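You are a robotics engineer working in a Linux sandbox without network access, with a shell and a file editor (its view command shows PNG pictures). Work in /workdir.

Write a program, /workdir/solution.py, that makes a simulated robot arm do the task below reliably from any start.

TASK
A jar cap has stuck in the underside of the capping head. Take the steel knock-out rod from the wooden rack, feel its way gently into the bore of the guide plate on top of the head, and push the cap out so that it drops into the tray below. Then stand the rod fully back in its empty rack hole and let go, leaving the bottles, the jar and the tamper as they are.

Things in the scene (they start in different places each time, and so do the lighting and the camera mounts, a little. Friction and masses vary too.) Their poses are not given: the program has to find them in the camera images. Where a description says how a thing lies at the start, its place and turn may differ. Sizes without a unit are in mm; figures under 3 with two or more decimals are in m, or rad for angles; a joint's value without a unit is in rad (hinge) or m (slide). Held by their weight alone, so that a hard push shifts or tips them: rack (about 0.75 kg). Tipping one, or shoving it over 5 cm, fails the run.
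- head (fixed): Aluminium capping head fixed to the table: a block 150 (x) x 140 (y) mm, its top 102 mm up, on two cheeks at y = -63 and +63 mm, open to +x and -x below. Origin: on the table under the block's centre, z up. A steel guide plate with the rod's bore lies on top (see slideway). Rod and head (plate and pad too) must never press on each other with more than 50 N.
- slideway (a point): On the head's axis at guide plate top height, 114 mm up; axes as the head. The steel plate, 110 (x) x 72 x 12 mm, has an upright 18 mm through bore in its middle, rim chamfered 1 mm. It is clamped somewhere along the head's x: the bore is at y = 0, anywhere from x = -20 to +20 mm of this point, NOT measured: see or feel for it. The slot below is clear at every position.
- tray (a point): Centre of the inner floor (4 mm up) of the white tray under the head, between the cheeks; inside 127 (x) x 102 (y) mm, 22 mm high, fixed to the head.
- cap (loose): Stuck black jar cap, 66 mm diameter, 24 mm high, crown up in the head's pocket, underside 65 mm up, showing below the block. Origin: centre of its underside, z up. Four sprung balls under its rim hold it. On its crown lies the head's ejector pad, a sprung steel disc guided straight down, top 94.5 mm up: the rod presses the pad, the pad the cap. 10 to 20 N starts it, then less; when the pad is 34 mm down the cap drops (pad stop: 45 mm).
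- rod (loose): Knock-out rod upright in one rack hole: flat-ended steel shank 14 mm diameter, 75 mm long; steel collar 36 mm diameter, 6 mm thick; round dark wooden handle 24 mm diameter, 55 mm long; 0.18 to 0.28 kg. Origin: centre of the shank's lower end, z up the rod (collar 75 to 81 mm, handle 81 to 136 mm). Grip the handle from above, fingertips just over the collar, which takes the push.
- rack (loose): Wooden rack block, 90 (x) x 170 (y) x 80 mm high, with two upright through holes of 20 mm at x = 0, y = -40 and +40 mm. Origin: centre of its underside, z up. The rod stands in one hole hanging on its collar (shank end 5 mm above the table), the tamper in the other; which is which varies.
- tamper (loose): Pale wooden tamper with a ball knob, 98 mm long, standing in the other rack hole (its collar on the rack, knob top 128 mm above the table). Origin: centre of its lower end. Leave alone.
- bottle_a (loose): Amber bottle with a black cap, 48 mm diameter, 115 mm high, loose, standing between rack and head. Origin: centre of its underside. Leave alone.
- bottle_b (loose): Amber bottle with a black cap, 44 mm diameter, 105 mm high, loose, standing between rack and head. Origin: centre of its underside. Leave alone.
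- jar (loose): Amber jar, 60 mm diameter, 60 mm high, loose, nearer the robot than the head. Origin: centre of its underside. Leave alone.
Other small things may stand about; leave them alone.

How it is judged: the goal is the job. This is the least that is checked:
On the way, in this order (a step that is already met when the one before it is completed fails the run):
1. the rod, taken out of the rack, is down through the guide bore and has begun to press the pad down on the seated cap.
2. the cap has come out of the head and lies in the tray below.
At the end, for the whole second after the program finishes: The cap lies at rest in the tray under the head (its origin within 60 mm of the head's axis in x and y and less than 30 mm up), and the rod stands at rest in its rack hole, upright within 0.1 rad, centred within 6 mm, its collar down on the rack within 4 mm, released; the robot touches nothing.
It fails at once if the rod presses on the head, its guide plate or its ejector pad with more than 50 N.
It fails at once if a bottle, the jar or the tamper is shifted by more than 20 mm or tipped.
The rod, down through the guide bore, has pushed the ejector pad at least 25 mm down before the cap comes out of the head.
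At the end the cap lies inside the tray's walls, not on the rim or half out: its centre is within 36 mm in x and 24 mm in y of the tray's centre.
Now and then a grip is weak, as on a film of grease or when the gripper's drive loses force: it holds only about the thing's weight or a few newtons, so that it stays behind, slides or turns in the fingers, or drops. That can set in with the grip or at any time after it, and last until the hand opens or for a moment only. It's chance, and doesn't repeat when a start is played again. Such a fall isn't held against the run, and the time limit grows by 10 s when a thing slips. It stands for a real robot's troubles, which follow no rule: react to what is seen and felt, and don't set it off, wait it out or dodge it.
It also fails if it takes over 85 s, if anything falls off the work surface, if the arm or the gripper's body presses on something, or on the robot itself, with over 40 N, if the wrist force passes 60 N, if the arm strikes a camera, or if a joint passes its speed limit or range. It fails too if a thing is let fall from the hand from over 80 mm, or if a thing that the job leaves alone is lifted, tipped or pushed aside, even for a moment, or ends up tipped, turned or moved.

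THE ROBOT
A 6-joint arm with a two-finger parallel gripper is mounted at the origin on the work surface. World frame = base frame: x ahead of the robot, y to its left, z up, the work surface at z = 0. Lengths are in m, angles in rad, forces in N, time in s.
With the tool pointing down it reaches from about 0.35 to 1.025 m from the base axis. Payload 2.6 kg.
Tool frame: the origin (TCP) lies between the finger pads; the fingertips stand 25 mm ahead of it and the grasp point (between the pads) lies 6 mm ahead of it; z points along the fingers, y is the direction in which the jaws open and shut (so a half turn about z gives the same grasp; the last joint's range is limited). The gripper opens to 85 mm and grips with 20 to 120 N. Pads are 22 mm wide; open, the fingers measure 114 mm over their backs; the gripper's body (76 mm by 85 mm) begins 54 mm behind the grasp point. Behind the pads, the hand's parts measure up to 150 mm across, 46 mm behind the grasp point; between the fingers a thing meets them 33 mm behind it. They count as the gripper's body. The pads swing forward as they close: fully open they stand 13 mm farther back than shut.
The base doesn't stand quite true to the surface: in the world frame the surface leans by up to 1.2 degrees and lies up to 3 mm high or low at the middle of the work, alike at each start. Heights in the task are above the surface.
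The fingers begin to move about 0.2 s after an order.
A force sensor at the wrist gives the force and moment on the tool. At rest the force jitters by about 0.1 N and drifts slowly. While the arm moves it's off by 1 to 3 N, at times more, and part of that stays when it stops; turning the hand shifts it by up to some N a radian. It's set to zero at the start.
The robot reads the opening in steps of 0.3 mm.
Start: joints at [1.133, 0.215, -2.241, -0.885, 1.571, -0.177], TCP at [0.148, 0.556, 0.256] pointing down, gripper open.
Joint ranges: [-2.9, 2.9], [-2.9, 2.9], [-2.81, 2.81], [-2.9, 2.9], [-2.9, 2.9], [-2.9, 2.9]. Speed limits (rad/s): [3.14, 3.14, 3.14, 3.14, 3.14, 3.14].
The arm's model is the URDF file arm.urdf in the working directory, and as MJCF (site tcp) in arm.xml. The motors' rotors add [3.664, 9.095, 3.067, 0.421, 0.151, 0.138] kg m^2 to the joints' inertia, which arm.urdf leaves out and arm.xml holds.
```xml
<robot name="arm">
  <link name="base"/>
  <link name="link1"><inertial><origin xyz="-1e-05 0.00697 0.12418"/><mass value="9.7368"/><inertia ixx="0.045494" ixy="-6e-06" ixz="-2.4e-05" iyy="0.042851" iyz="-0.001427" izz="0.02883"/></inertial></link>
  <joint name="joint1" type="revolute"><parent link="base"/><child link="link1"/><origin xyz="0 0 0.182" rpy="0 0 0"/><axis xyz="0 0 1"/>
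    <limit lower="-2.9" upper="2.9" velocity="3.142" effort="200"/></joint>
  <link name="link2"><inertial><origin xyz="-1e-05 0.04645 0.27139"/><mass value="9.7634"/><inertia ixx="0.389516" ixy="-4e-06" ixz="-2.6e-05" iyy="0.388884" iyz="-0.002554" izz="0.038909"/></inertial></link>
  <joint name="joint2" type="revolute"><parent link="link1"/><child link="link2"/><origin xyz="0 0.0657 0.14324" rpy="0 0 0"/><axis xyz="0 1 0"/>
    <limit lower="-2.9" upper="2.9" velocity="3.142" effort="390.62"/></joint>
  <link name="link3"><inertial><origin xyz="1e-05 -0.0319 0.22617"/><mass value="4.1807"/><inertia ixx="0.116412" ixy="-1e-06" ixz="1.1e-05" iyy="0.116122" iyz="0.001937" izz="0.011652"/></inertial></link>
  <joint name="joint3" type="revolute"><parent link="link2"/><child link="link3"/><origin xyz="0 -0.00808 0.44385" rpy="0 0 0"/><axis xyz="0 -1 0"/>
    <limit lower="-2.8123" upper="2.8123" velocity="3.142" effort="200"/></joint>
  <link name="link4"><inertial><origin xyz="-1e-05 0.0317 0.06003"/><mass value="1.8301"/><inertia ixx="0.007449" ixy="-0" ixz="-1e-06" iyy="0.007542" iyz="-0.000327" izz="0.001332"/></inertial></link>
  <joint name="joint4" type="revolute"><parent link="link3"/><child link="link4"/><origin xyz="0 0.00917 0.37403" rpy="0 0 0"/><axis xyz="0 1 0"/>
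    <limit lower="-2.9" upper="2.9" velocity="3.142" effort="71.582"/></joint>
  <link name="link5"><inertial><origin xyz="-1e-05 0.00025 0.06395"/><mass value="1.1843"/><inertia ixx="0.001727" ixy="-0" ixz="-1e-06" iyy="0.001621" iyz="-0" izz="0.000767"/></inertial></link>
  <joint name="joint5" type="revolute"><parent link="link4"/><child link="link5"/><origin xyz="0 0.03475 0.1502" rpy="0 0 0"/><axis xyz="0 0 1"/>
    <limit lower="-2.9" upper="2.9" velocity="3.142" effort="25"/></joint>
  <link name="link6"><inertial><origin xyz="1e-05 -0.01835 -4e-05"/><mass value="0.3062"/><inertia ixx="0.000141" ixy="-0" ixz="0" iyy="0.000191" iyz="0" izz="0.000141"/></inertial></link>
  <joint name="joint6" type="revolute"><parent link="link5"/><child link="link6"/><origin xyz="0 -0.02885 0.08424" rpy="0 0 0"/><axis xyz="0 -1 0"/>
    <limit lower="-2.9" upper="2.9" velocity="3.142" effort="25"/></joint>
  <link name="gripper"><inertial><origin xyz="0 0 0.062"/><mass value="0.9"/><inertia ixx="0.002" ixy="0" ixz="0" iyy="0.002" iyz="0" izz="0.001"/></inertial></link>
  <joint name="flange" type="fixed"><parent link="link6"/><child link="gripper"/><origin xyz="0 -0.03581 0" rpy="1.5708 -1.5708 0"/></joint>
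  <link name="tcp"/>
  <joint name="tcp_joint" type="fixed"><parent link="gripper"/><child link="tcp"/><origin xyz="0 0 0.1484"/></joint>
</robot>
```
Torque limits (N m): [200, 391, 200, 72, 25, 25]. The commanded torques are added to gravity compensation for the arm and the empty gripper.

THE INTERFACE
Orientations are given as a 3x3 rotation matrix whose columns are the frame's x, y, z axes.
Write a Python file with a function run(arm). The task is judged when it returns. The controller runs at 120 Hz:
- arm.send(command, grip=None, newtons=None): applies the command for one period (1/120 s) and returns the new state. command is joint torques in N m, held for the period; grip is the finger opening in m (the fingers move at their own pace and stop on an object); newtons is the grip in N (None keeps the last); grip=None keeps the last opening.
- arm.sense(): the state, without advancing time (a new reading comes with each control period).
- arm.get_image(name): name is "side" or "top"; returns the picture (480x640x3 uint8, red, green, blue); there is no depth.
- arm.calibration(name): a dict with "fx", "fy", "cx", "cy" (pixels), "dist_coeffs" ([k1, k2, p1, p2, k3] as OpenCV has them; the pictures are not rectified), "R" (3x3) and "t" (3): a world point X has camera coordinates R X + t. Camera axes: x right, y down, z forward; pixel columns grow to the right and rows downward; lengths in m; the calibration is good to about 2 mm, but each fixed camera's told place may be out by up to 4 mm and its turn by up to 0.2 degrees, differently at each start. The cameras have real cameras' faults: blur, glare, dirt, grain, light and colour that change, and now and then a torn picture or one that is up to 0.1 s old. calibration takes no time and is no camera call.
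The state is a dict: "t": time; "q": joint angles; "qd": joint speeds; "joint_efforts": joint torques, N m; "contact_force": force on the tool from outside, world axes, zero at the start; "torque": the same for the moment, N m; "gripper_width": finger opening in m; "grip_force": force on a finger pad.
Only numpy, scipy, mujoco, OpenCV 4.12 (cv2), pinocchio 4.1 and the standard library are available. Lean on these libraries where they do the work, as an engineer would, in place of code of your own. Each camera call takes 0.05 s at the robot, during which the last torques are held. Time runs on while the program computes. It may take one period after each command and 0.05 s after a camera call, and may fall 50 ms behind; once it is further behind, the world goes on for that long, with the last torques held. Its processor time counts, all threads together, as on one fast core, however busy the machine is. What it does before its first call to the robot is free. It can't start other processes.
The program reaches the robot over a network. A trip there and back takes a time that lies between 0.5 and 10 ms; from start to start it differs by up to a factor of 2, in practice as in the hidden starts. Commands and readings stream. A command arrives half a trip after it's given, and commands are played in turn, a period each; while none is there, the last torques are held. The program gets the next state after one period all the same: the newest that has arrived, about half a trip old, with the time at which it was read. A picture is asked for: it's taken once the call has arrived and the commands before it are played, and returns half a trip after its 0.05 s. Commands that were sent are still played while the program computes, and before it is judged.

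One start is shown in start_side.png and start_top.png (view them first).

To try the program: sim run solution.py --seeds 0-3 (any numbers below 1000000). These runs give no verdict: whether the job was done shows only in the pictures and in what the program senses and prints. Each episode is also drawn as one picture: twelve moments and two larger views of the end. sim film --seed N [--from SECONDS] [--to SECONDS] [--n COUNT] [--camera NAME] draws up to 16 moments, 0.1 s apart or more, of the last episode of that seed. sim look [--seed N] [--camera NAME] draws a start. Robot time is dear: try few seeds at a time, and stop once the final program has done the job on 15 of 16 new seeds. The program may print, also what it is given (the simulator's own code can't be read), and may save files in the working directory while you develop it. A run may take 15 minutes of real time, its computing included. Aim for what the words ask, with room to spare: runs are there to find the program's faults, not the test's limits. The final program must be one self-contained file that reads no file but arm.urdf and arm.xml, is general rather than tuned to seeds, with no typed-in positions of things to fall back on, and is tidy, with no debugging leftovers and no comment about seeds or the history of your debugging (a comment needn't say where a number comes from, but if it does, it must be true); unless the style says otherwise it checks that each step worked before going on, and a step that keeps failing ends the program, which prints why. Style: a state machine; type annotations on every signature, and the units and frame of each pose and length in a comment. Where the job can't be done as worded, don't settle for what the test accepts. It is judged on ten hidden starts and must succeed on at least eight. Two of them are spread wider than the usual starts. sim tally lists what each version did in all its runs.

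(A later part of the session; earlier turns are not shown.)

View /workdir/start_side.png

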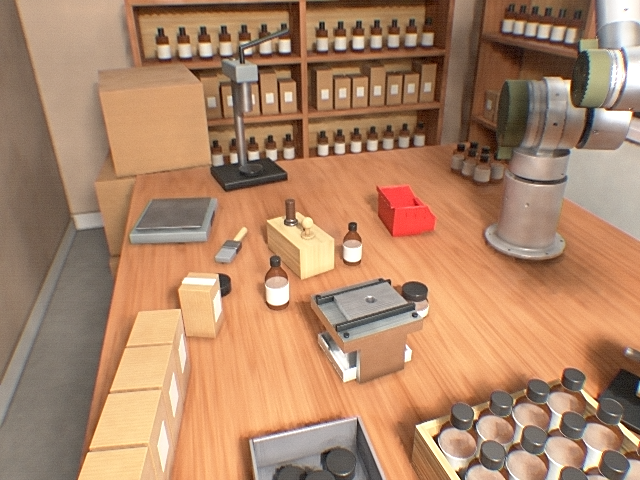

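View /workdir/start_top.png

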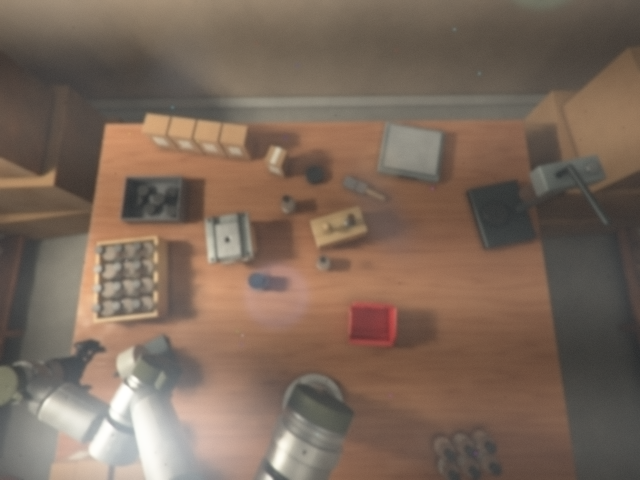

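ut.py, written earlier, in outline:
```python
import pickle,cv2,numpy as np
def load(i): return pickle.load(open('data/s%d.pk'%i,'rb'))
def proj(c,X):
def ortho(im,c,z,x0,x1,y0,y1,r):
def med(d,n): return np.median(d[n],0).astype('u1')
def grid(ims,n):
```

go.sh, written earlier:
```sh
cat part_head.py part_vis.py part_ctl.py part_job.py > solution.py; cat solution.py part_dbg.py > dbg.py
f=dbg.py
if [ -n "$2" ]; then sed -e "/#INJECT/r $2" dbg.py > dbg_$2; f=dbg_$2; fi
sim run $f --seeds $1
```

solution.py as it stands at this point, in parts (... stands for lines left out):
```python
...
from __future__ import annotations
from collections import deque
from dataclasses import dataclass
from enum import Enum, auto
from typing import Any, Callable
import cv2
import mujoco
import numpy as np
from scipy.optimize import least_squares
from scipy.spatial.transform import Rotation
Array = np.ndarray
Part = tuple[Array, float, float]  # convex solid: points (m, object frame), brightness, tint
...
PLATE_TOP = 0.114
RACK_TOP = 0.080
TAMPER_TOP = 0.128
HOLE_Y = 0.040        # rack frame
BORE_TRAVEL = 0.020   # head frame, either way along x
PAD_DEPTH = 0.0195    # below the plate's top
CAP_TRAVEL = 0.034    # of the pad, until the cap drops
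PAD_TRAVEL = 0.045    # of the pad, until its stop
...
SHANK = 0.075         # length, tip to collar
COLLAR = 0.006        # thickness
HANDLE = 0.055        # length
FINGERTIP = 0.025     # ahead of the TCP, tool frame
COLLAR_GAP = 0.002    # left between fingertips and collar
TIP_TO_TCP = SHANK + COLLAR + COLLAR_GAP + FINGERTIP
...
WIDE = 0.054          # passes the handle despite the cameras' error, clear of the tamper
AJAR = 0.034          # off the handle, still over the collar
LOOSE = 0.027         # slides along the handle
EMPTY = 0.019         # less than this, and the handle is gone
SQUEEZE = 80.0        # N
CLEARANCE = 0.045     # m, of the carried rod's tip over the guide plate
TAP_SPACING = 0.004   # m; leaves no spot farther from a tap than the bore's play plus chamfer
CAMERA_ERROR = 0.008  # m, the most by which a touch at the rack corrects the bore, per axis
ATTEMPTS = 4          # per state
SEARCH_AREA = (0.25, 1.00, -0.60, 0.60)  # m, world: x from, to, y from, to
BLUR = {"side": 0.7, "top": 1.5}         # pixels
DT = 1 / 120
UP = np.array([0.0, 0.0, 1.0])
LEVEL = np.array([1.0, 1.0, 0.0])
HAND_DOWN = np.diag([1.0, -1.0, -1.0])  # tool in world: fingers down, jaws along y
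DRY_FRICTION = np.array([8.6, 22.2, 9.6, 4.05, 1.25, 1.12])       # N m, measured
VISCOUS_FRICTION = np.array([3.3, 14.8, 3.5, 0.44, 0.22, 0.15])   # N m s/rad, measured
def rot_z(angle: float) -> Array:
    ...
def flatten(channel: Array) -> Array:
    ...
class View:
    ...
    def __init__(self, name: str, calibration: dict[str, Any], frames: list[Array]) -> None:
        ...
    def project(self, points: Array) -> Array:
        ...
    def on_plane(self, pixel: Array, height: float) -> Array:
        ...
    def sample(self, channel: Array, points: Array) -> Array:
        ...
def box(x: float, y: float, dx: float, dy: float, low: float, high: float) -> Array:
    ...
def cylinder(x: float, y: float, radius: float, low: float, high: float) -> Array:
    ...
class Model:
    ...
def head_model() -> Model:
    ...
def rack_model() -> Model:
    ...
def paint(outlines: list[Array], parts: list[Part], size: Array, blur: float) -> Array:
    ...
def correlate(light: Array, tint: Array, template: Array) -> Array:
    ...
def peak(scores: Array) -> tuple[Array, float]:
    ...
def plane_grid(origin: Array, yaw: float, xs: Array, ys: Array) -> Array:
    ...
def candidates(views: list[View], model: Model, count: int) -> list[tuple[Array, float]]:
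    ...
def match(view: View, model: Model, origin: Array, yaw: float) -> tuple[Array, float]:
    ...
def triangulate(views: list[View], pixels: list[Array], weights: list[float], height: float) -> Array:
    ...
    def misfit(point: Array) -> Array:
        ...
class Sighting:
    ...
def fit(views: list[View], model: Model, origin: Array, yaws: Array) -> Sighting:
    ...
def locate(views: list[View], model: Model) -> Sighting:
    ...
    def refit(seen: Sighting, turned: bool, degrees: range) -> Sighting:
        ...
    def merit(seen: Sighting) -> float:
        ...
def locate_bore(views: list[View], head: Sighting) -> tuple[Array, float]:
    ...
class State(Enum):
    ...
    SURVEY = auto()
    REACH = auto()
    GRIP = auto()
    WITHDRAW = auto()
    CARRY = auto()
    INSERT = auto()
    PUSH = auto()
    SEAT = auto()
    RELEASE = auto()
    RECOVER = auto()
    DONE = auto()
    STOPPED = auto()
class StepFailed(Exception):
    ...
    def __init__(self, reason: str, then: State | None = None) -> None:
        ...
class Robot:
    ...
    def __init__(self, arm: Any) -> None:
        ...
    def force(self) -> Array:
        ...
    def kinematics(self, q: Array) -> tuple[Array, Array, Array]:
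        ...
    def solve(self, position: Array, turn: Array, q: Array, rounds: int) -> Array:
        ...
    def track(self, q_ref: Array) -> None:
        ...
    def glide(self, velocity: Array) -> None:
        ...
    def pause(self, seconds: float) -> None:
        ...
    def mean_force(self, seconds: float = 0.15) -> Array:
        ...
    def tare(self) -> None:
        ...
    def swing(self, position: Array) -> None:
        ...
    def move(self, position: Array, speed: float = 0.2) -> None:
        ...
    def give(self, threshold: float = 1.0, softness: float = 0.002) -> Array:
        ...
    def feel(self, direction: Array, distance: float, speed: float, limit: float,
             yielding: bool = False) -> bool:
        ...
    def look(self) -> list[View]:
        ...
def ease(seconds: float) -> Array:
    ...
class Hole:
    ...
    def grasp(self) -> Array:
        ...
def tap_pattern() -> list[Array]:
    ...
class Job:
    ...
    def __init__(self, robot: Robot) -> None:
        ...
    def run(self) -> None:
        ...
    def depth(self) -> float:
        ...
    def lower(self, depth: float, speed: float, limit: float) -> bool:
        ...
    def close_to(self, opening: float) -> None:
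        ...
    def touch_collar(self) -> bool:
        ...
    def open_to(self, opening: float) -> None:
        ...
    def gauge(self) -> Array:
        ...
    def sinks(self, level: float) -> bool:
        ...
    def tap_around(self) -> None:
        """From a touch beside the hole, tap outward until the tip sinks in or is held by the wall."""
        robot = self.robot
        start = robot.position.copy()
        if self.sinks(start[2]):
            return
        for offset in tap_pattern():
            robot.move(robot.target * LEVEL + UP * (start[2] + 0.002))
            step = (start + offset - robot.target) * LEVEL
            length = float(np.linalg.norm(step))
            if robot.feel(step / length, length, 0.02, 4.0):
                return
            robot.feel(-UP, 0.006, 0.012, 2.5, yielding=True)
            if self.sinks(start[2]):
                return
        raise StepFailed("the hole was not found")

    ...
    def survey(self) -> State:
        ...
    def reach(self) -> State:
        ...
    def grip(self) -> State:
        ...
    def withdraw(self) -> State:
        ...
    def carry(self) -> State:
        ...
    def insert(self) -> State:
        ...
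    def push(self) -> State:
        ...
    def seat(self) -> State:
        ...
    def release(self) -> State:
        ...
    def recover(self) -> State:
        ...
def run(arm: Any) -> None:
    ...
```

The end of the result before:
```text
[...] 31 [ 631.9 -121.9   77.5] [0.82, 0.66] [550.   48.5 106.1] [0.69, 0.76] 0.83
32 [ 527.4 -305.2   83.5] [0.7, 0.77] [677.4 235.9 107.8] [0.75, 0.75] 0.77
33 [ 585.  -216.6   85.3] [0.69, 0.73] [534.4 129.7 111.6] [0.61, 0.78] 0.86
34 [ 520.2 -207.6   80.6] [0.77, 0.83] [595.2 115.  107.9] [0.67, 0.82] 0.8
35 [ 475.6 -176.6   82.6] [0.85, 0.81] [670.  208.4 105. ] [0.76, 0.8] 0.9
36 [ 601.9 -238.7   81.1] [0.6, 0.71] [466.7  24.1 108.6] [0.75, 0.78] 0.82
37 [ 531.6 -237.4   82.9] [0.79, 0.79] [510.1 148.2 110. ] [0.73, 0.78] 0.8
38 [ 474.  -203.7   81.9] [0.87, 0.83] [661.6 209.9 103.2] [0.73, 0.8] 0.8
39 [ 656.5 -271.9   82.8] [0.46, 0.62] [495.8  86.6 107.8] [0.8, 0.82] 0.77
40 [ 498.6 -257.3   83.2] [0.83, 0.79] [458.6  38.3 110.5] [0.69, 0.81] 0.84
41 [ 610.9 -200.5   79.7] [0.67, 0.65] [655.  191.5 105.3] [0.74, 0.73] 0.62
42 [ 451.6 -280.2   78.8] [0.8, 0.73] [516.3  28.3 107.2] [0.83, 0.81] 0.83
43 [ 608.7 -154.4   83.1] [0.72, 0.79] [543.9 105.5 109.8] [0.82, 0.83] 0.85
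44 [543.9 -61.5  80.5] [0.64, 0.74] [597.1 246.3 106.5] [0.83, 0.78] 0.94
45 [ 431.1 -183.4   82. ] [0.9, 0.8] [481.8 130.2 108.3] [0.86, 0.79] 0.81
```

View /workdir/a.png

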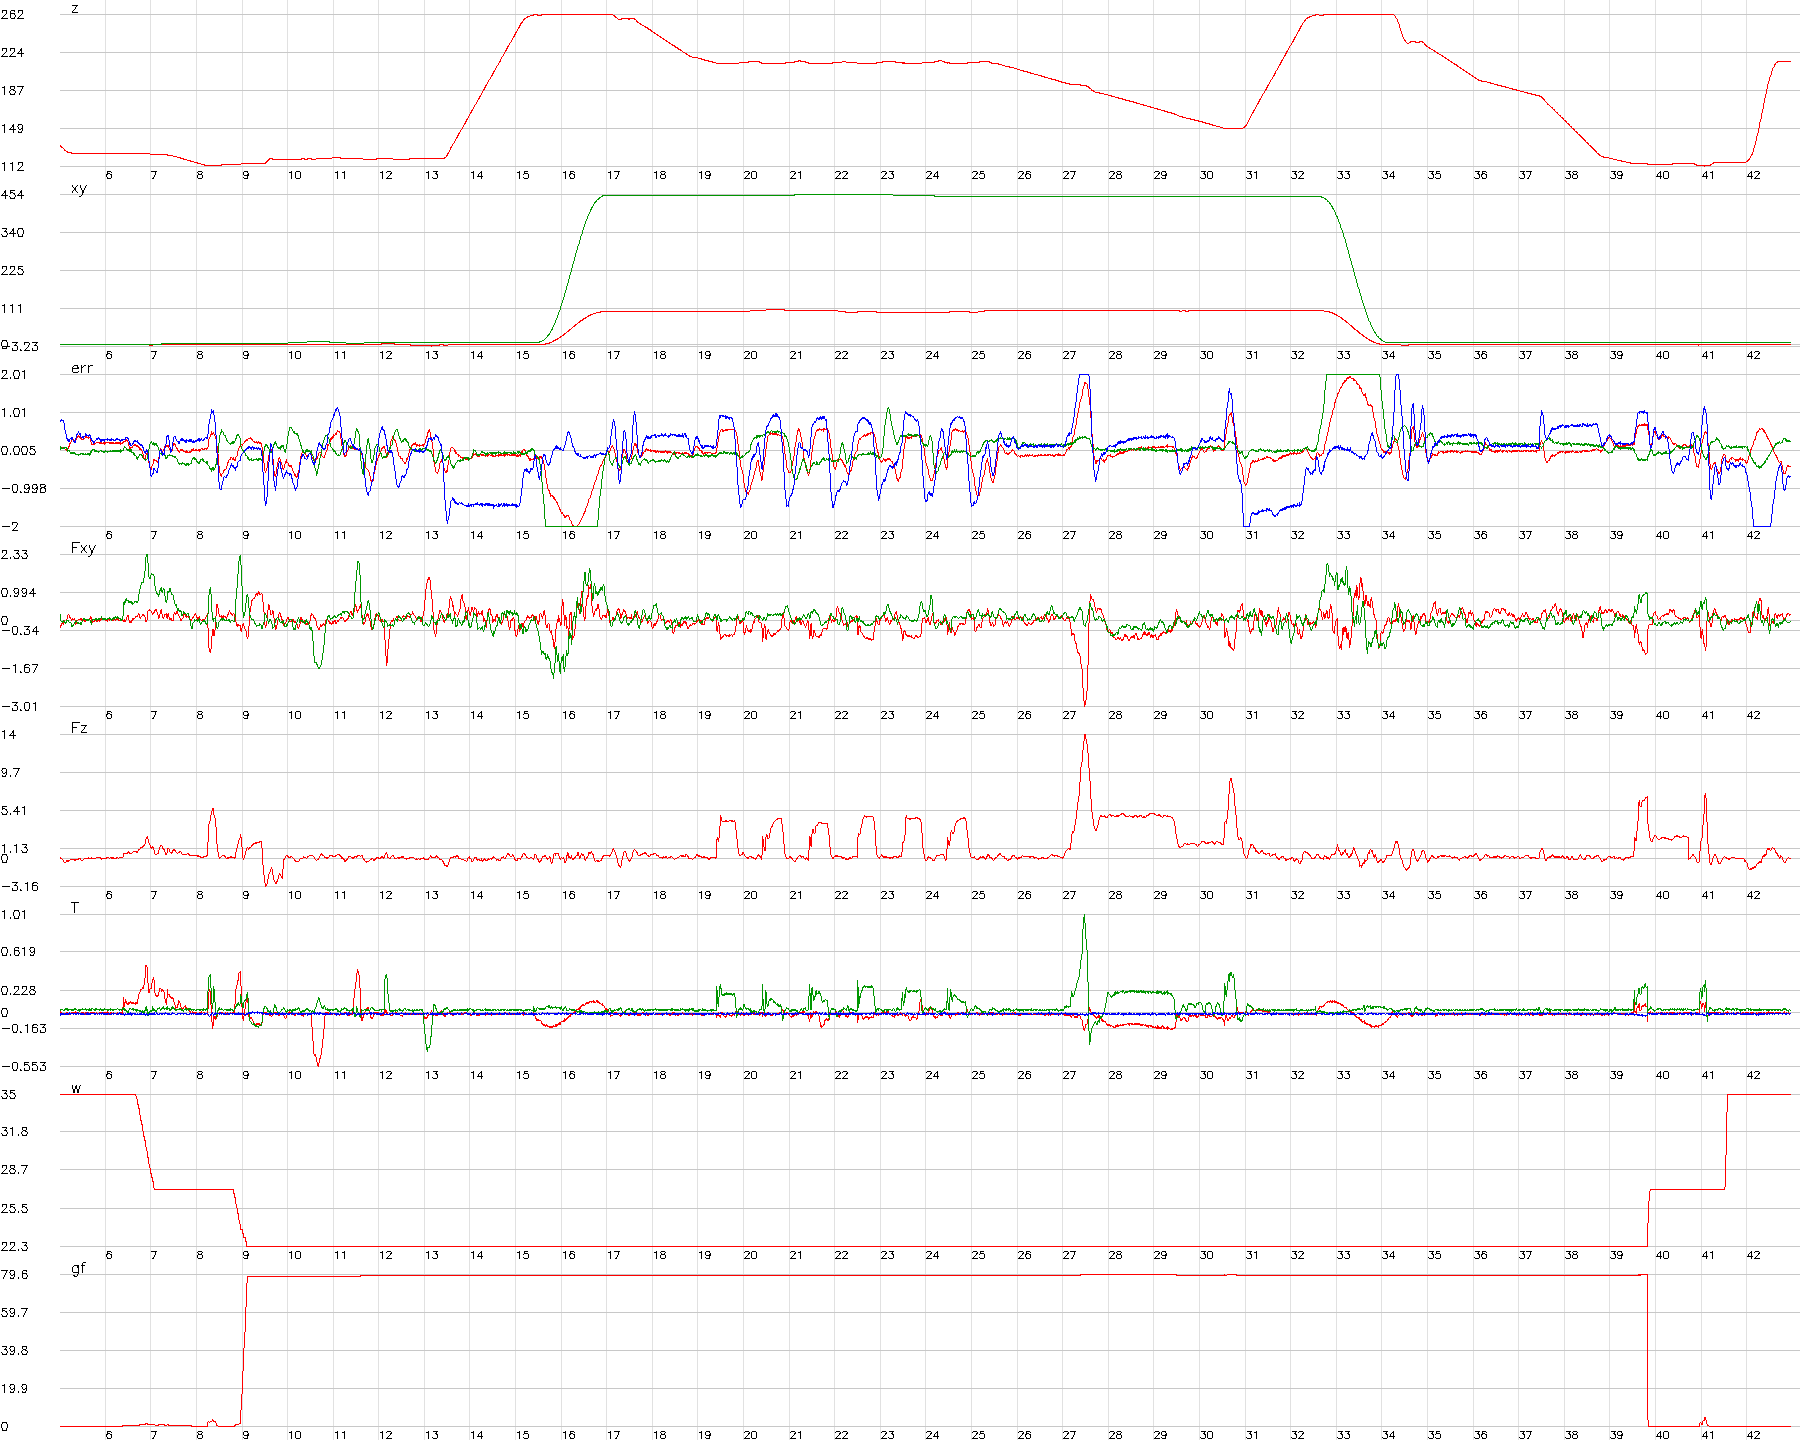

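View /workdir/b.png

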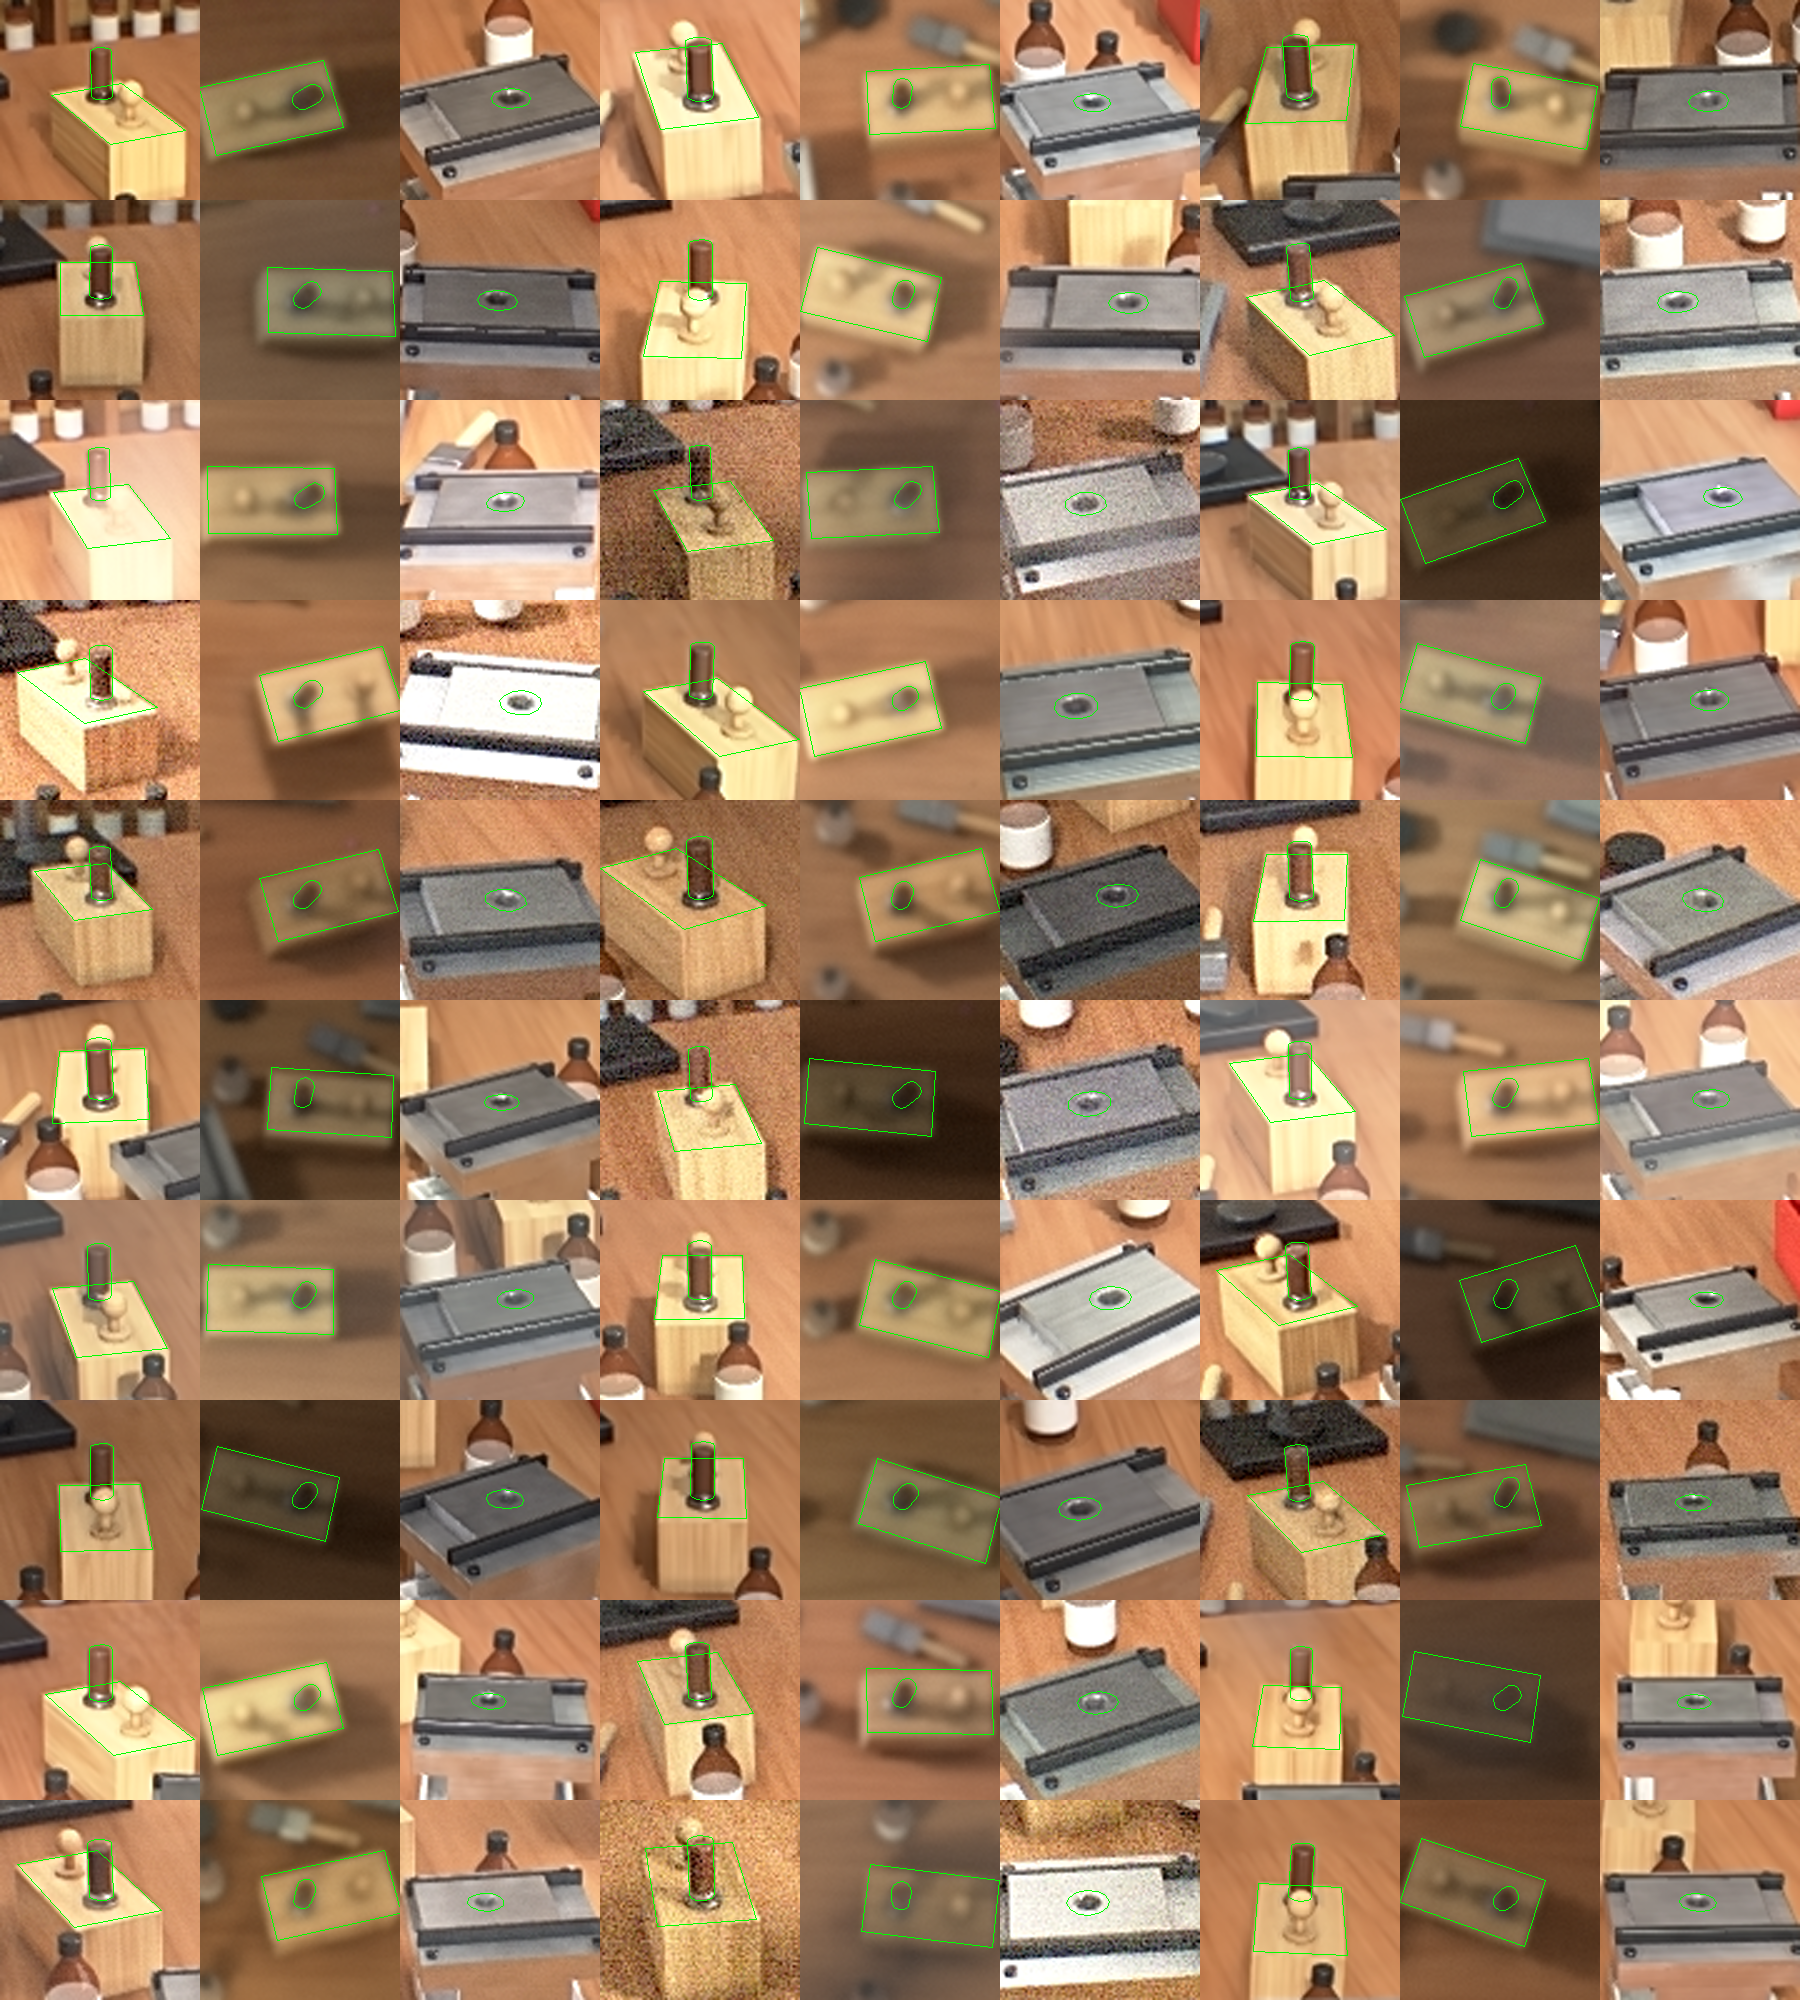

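```bash
cd /workdir; sed -i 's/UP \* (start\[2\] + 0.002)/UP * (start[2] + 0.0025)/' part_job.py; sed -i '1,2d' i1.py; bash go.sh 23 i1.py; sim run solution.py --seeds 300-307
```

```text
seed 23: ran (49.89 s, 0.5 s of it while the program computed)
  peaks (forces smoothed over 0.04 s; joint_speed as a share of its limit): {'wrist_N': 11.39, 'joint_speed': 0.48}
  printed:
    26.4 s, CARRY: the rod has slipped from the fingers
    Done: the cap is pushed out and the rod is back in the rack.
    survey 3.0 d-54.9; reach 5.2 d62.6; grip 13.2 d69.6; withdraw 15.2 d-72.9; carry 16.7 d-44.6; insert 19.8 d7.8; push 24.7 d66.6; withdraw 26.4 d-44.2; carry 26.4 d-44.5; recover 27.0 d-44.1; reach 29.1 d52.1; grip 33.9 d62.0; withdraw 35.5 d-44.1; carry 36.9 d-73.4; tap_around 43.0 d3.7; insert 43.0 d3.7; seat 45.2 d75.3; release 48.4 d-26.7
    weak at [] log 1346990
seed 23 drawn, picture: /workdir/pics/film_85_23.png
1 run
seed 300: ran (37.83 s, 0.41 s of it while the program computed)
  peaks (forces smoothed over 0.04 s; joint_speed as a share of its limit): {'wrist_N': 10.72, 'joint_speed': 0.48}
  printed:
    Done: the cap is pushed out and the rod is back in the rack.
seed 301: ran (42.43 s, 0.47 s of it while the program computed)
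  peaks (forces smoothed over 0.04 s; joint_speed as a share of its limit): {'wrist_N': 11.93, 'joint_speed': 0.48}
  printed:
    10.3 s, GRIP: the grip is weak
    Done: the cap is pushed out and the rod is back in the rack.
seed 302: ran (38.35 s, 0.46 s of it while the program computed)
  peaks (forces smoothed over 0.04 s; joint_speed as a share of its limit): {'wrist_N': 13.7, 'joint_speed': 0.48}
  printed:
    Done: the cap is pushed out and the rod is back in the rack.
seed 303: ran (37.64 s, 0.38 s of it while the program computed)
  peaks (forces smoothed over 0.04 s; joint_speed as a share of its limit): {'wrist_N': 12.06, 'joint_speed': 0.48}
  printed:
    Done: the cap is pushed out and the rod is back in the rack.
seed 304: ran (38.36 s, 0.52 s of it while the program computed)
  peaks (forces smoothed over 0.04 s; joint_speed as a share of its limit): {'wrist_N': 12.16, 'joint_speed': 0.48}
  printed:
    Done: the cap is pushed out and the rod is back in the rack.
seed 305: ran (37.9 s, 0.51 s of it while the program computed)
  peaks (forces smoothed over 0.04 s; joint_speed as a share of its limit): {'wrist_N': 10.32, 'joint_speed': 0.48}
  printed:
    Done: the cap is pushed out and the rod is back in the rack.
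seed 306: ran (37.42 s, 0.59 s of it while the program computed)
  peaks (forces smoothed over 0.04 s; joint_speed as a share of its limit): {'wrist_N': 11.95, 'joint_speed': 0.48}
  printed:
    Done: the cap is pushed out and the rod is back in the rack.
seed 307: ran (37.46 s, 0.5 s of it while the program computed)
  peaks (forces smoothed over 0.04 s; joint_speed as a share of its limit): {'wrist_N': 13.11, 'joint_speed': 0.48}
  printed:
    Done: the cap is pushed out and the rod is back in the rack.
seed 300 drawn, picture: /workdir/pics/film_93_300.png
seed 301 drawn, picture: /workdir/pics/film_93_301.png
seed 302 drawn, picture: /workdir/pics/film_93_302.png
seed 303 drawn, picture: /workdir/pics/film_93_303.png
seed 304 drawn, picture: /workdir/pics/film_93_304.png
seed 305 drawn, picture: /workdir/pics/film_93_305.png
seed 306 drawn, picture: /workdir/pics/film_93_306.png
seed 307 drawn, picture: /workdir/pics/film_93_307.png
8 run
```

```bash
cd /workdir; sim run solution.py --seeds 308-315 | grep -v drawn; python - <<'E'
from ut import *; import glob
o=[cv2.resize(cv2.imread(glob.glob('pics/film_*_%d.png'%s)[0])[850:1050,780:1020],None,fx=2,fy=2,interpolation=cv2.INTER_CUBIC) for s in range(300,316)]
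cv2.imwrite('a.png',grid(o,4))
E
```

View /workdir/a.png

```text
seed 308: ran (45.33 s, 0.53 s of it while the program computed)
  peaks (forces smoothed over 0.04 s; joint_speed as a share of its limit): {'wrist_N': 10.64, 'joint_speed': 0.48}
  printed:
    13.8 s, GRIP: the shank met no wall; the rod may have turned in the fingers
    Done: the cap is pushed out and the rod is back in the rack.
seed 309: ran (37.92 s, 0.51 s of it while the program computed)
  peaks (forces smoothed over 0.04 s; joint_speed as a share of its limit): {'wrist_N': 11.28, 'joint_speed': 0.48}
  printed:
    Done: the cap is pushed out and the rod is back in the rack.
seed 310: ran (38.28 s, 0.57 s of it while the program computed)
  peaks (forces smoothed over 0.04 s; joint_speed as a share of its limit): {'wrist_N': 13.51, 'joint_speed': 0.48}
  printed:
    Done: the cap is pushed out and the rod is back in the rack.
seed 311: ran (38.15 s, 0.48 s of it while the program computed)
  peaks (forces smoothed over 0.04 s; joint_speed as a share of its limit): {'wrist_N': 10.72, 'joint_speed': 0.48}
  printed:
    Done: the cap is pushed out and the rod is back in the rack.
seed 312: ran (54.79 s, 0.55 s of it while the program computed)
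  peaks (forces smoothed over 0.04 s; joint_speed as a share of its limit): {'wrist_N': 12.73, 'joint_speed': 0.48}
  printed:
    10.4 s, GRIP: the grip is weak
    14.6 s, GRIP: the grip is weak
    21.8 s, WITHDRAW: the grip has weakened
    Done: the cap is pushed out and the rod is back in the rack.
seed 313: ran (37.62 s, 0.47 s of it while the program computed)
  peaks (forces smoothed over 0.04 s; joint_speed as a share of its limit): {'wrist_N': 12.82, 'joint_speed': 0.48}
  printed:
    Done: the cap is pushed out and the rod is back in the rack.
seed 314: ran (39.15 s, 0.52 s of it while the program computed)
  peaks (forces smoothed over 0.04 s; joint_speed as a share of its limit): {'wrist_N': 11.32, 'joint_speed': 0.48}
  printed:
    Done: the cap is pushed out and the rod is back in the rack.
seed 315: ran (52.59 s, 0.45 s of it while the program computed)
  peaks (forces smoothed over 0.04 s; joint_speed as a share of its limit): {'wrist_N': 14.6, 'joint_speed': 0.48}
  printed:
    Done: the cap is pushed out and the rod is back in the rack.
8 run
```

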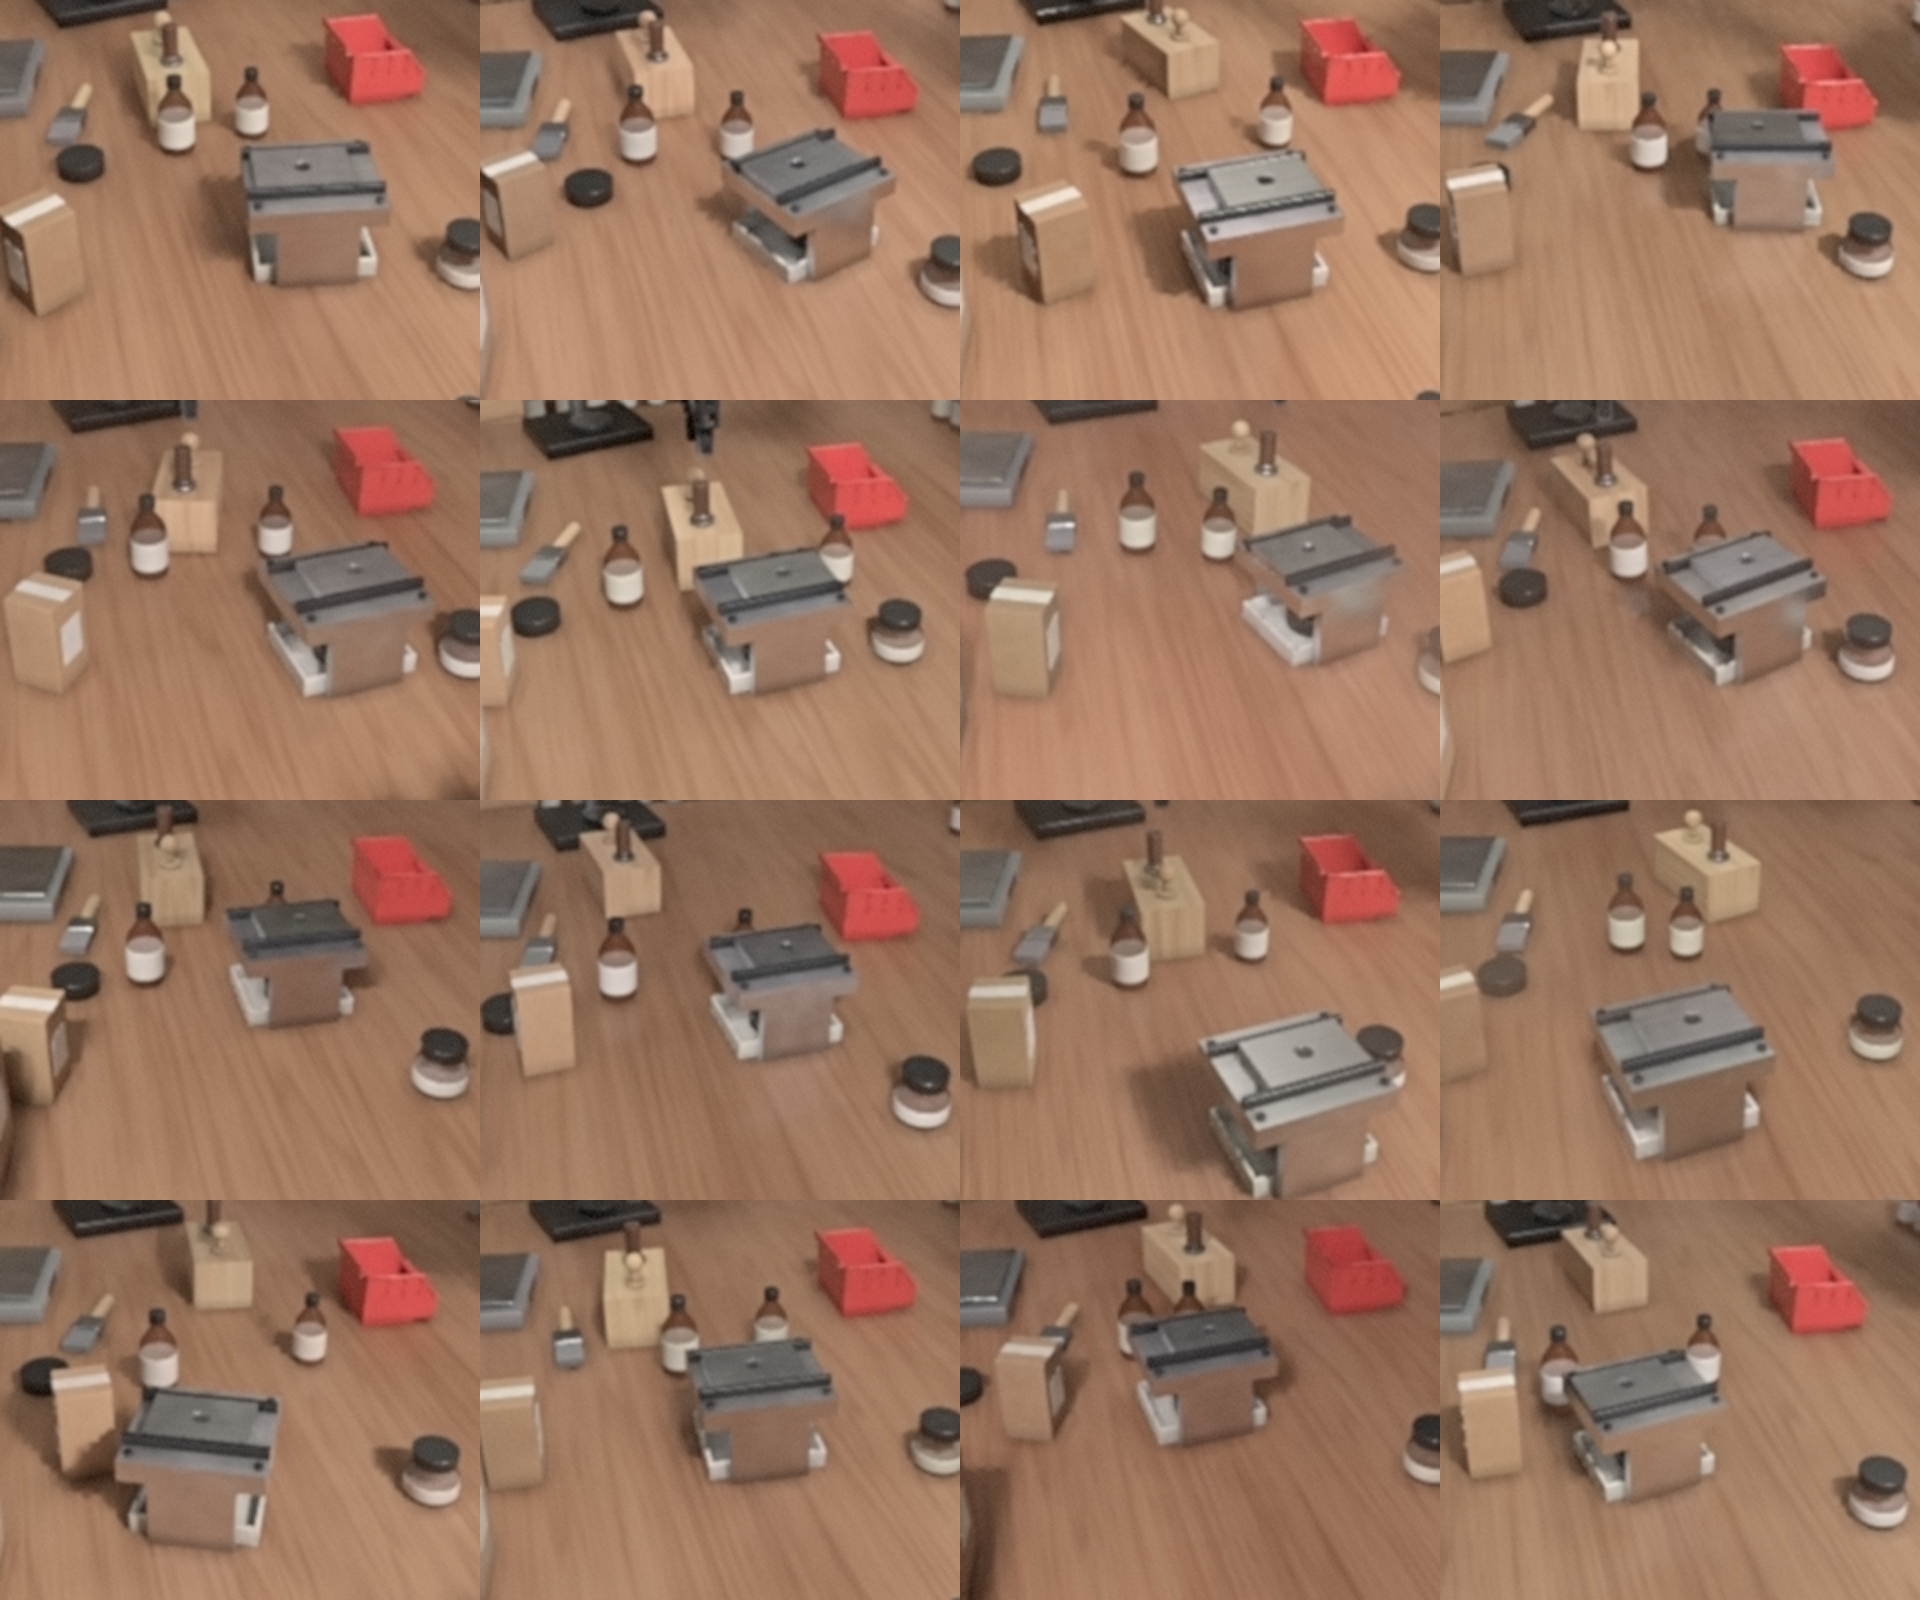

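```bash
cd /workdir; sim tally solution.py | tail -25; python - <<'E'
import ast,re
s=open('solution.py').read(); t=ast.parse(s)
for n in ast.walk(t):
    if isinstance(n,ast.FunctionDef) and (n.returns is None or any(a.annotation is None and a.arg!='self' for a in n.args.args)): print('unannotated',n.name)
print('used once:',[w for w in set(re.findall(r'\b[A-Z_]{4,}\b',s)) if len(re.findall(r'\b'+w+r'\b',s))<2], len(s.splitlines()))
E
grep -niE "seed|debug|log\(|print|open\(" solution.py
```

```text
versions 1-6: 22 runs
version 7, dbg.py: 2 runs, on seeds 0-1; peak wrist force 26 N, highest fall 19 mm, largest shift of a thing to be left alone 1 mm
version 8, dbg.py: 6 runs, on seeds 2-7; peak wrist force 12 N, highest fall 28 mm, largest shift of a thing to be left alone 0 mm
version 9, dbg.py: 8 runs, on seeds 8-15; peak wrist force 13 N, highest fall 24 mm, largest shift of a thing to be left alone 0 mm
version 10, dbg_i1.py: 1 runs, on seeds 20; peak wrist force 10 N, highest fall 27 mm, largest shift of a thing to be left alone 1 mm
version 11, dbg_i2.py: 2 runs, on seeds 21-22; peak wrist force 14 N, highest fall 24 mm, largest shift of a thing to be left alone 0 mm
version 12, solution.py: 8 runs, on seeds 100-107; peak wrist force 12 N, highest fall 25 mm, largest shift of a thing to be left alone 1 mm
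version 13, dbg_i3.py: 2 runs, on seeds 100,103; peak wrist force 2 N, highest fall 0 mm, largest shift of a thing to be left alone 0 mm
version 14, dbg_i4.py: 1 runs, on seeds 100; peak wrist force 4 N, highest fall 0 mm, largest shift of a thing to be left alone 0 mm
version 15, dbg.py: 2 runs, on seeds 100,103; peak wrist force 13 N, highest fall 21 mm, largest shift of a thing to be left alone 0 mm
version 16, cap.py: 30 runs, on seeds 200-229; peak wrist force 1 N, highest fall 0 mm, largest shift of a thing to be left alone 0 mm
version 17, dbg_i1.py: 1 runs, on seeds 23; peak wrist force 11 N, highest fall 18 mm, largest shift of a thing to be left alone 0 mm
version 18, solution.py as it stands: 16 runs, on seeds 300-315; peak wrist force 15 N, highest fall 27 mm, largest shift of a thing to be left alone 2 mm
used once: ['TM_CCOEFF', 'BORDER_REPLICATE', 'INTER_LINEAR'] 778
86:        self.light = flatten(np.log(total))
528:                print(f"{self.robot.state['t']:.1f} s, {state.name}: {trouble}")
533:                    print(f"{state.name} has failed {ATTEMPTS} times.")
537:        print("Done: the cap is pushed out and the rod is back in the rack."
772:        print("The rod fell between the holes, and this program cannot pick up a lying rod.")
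```

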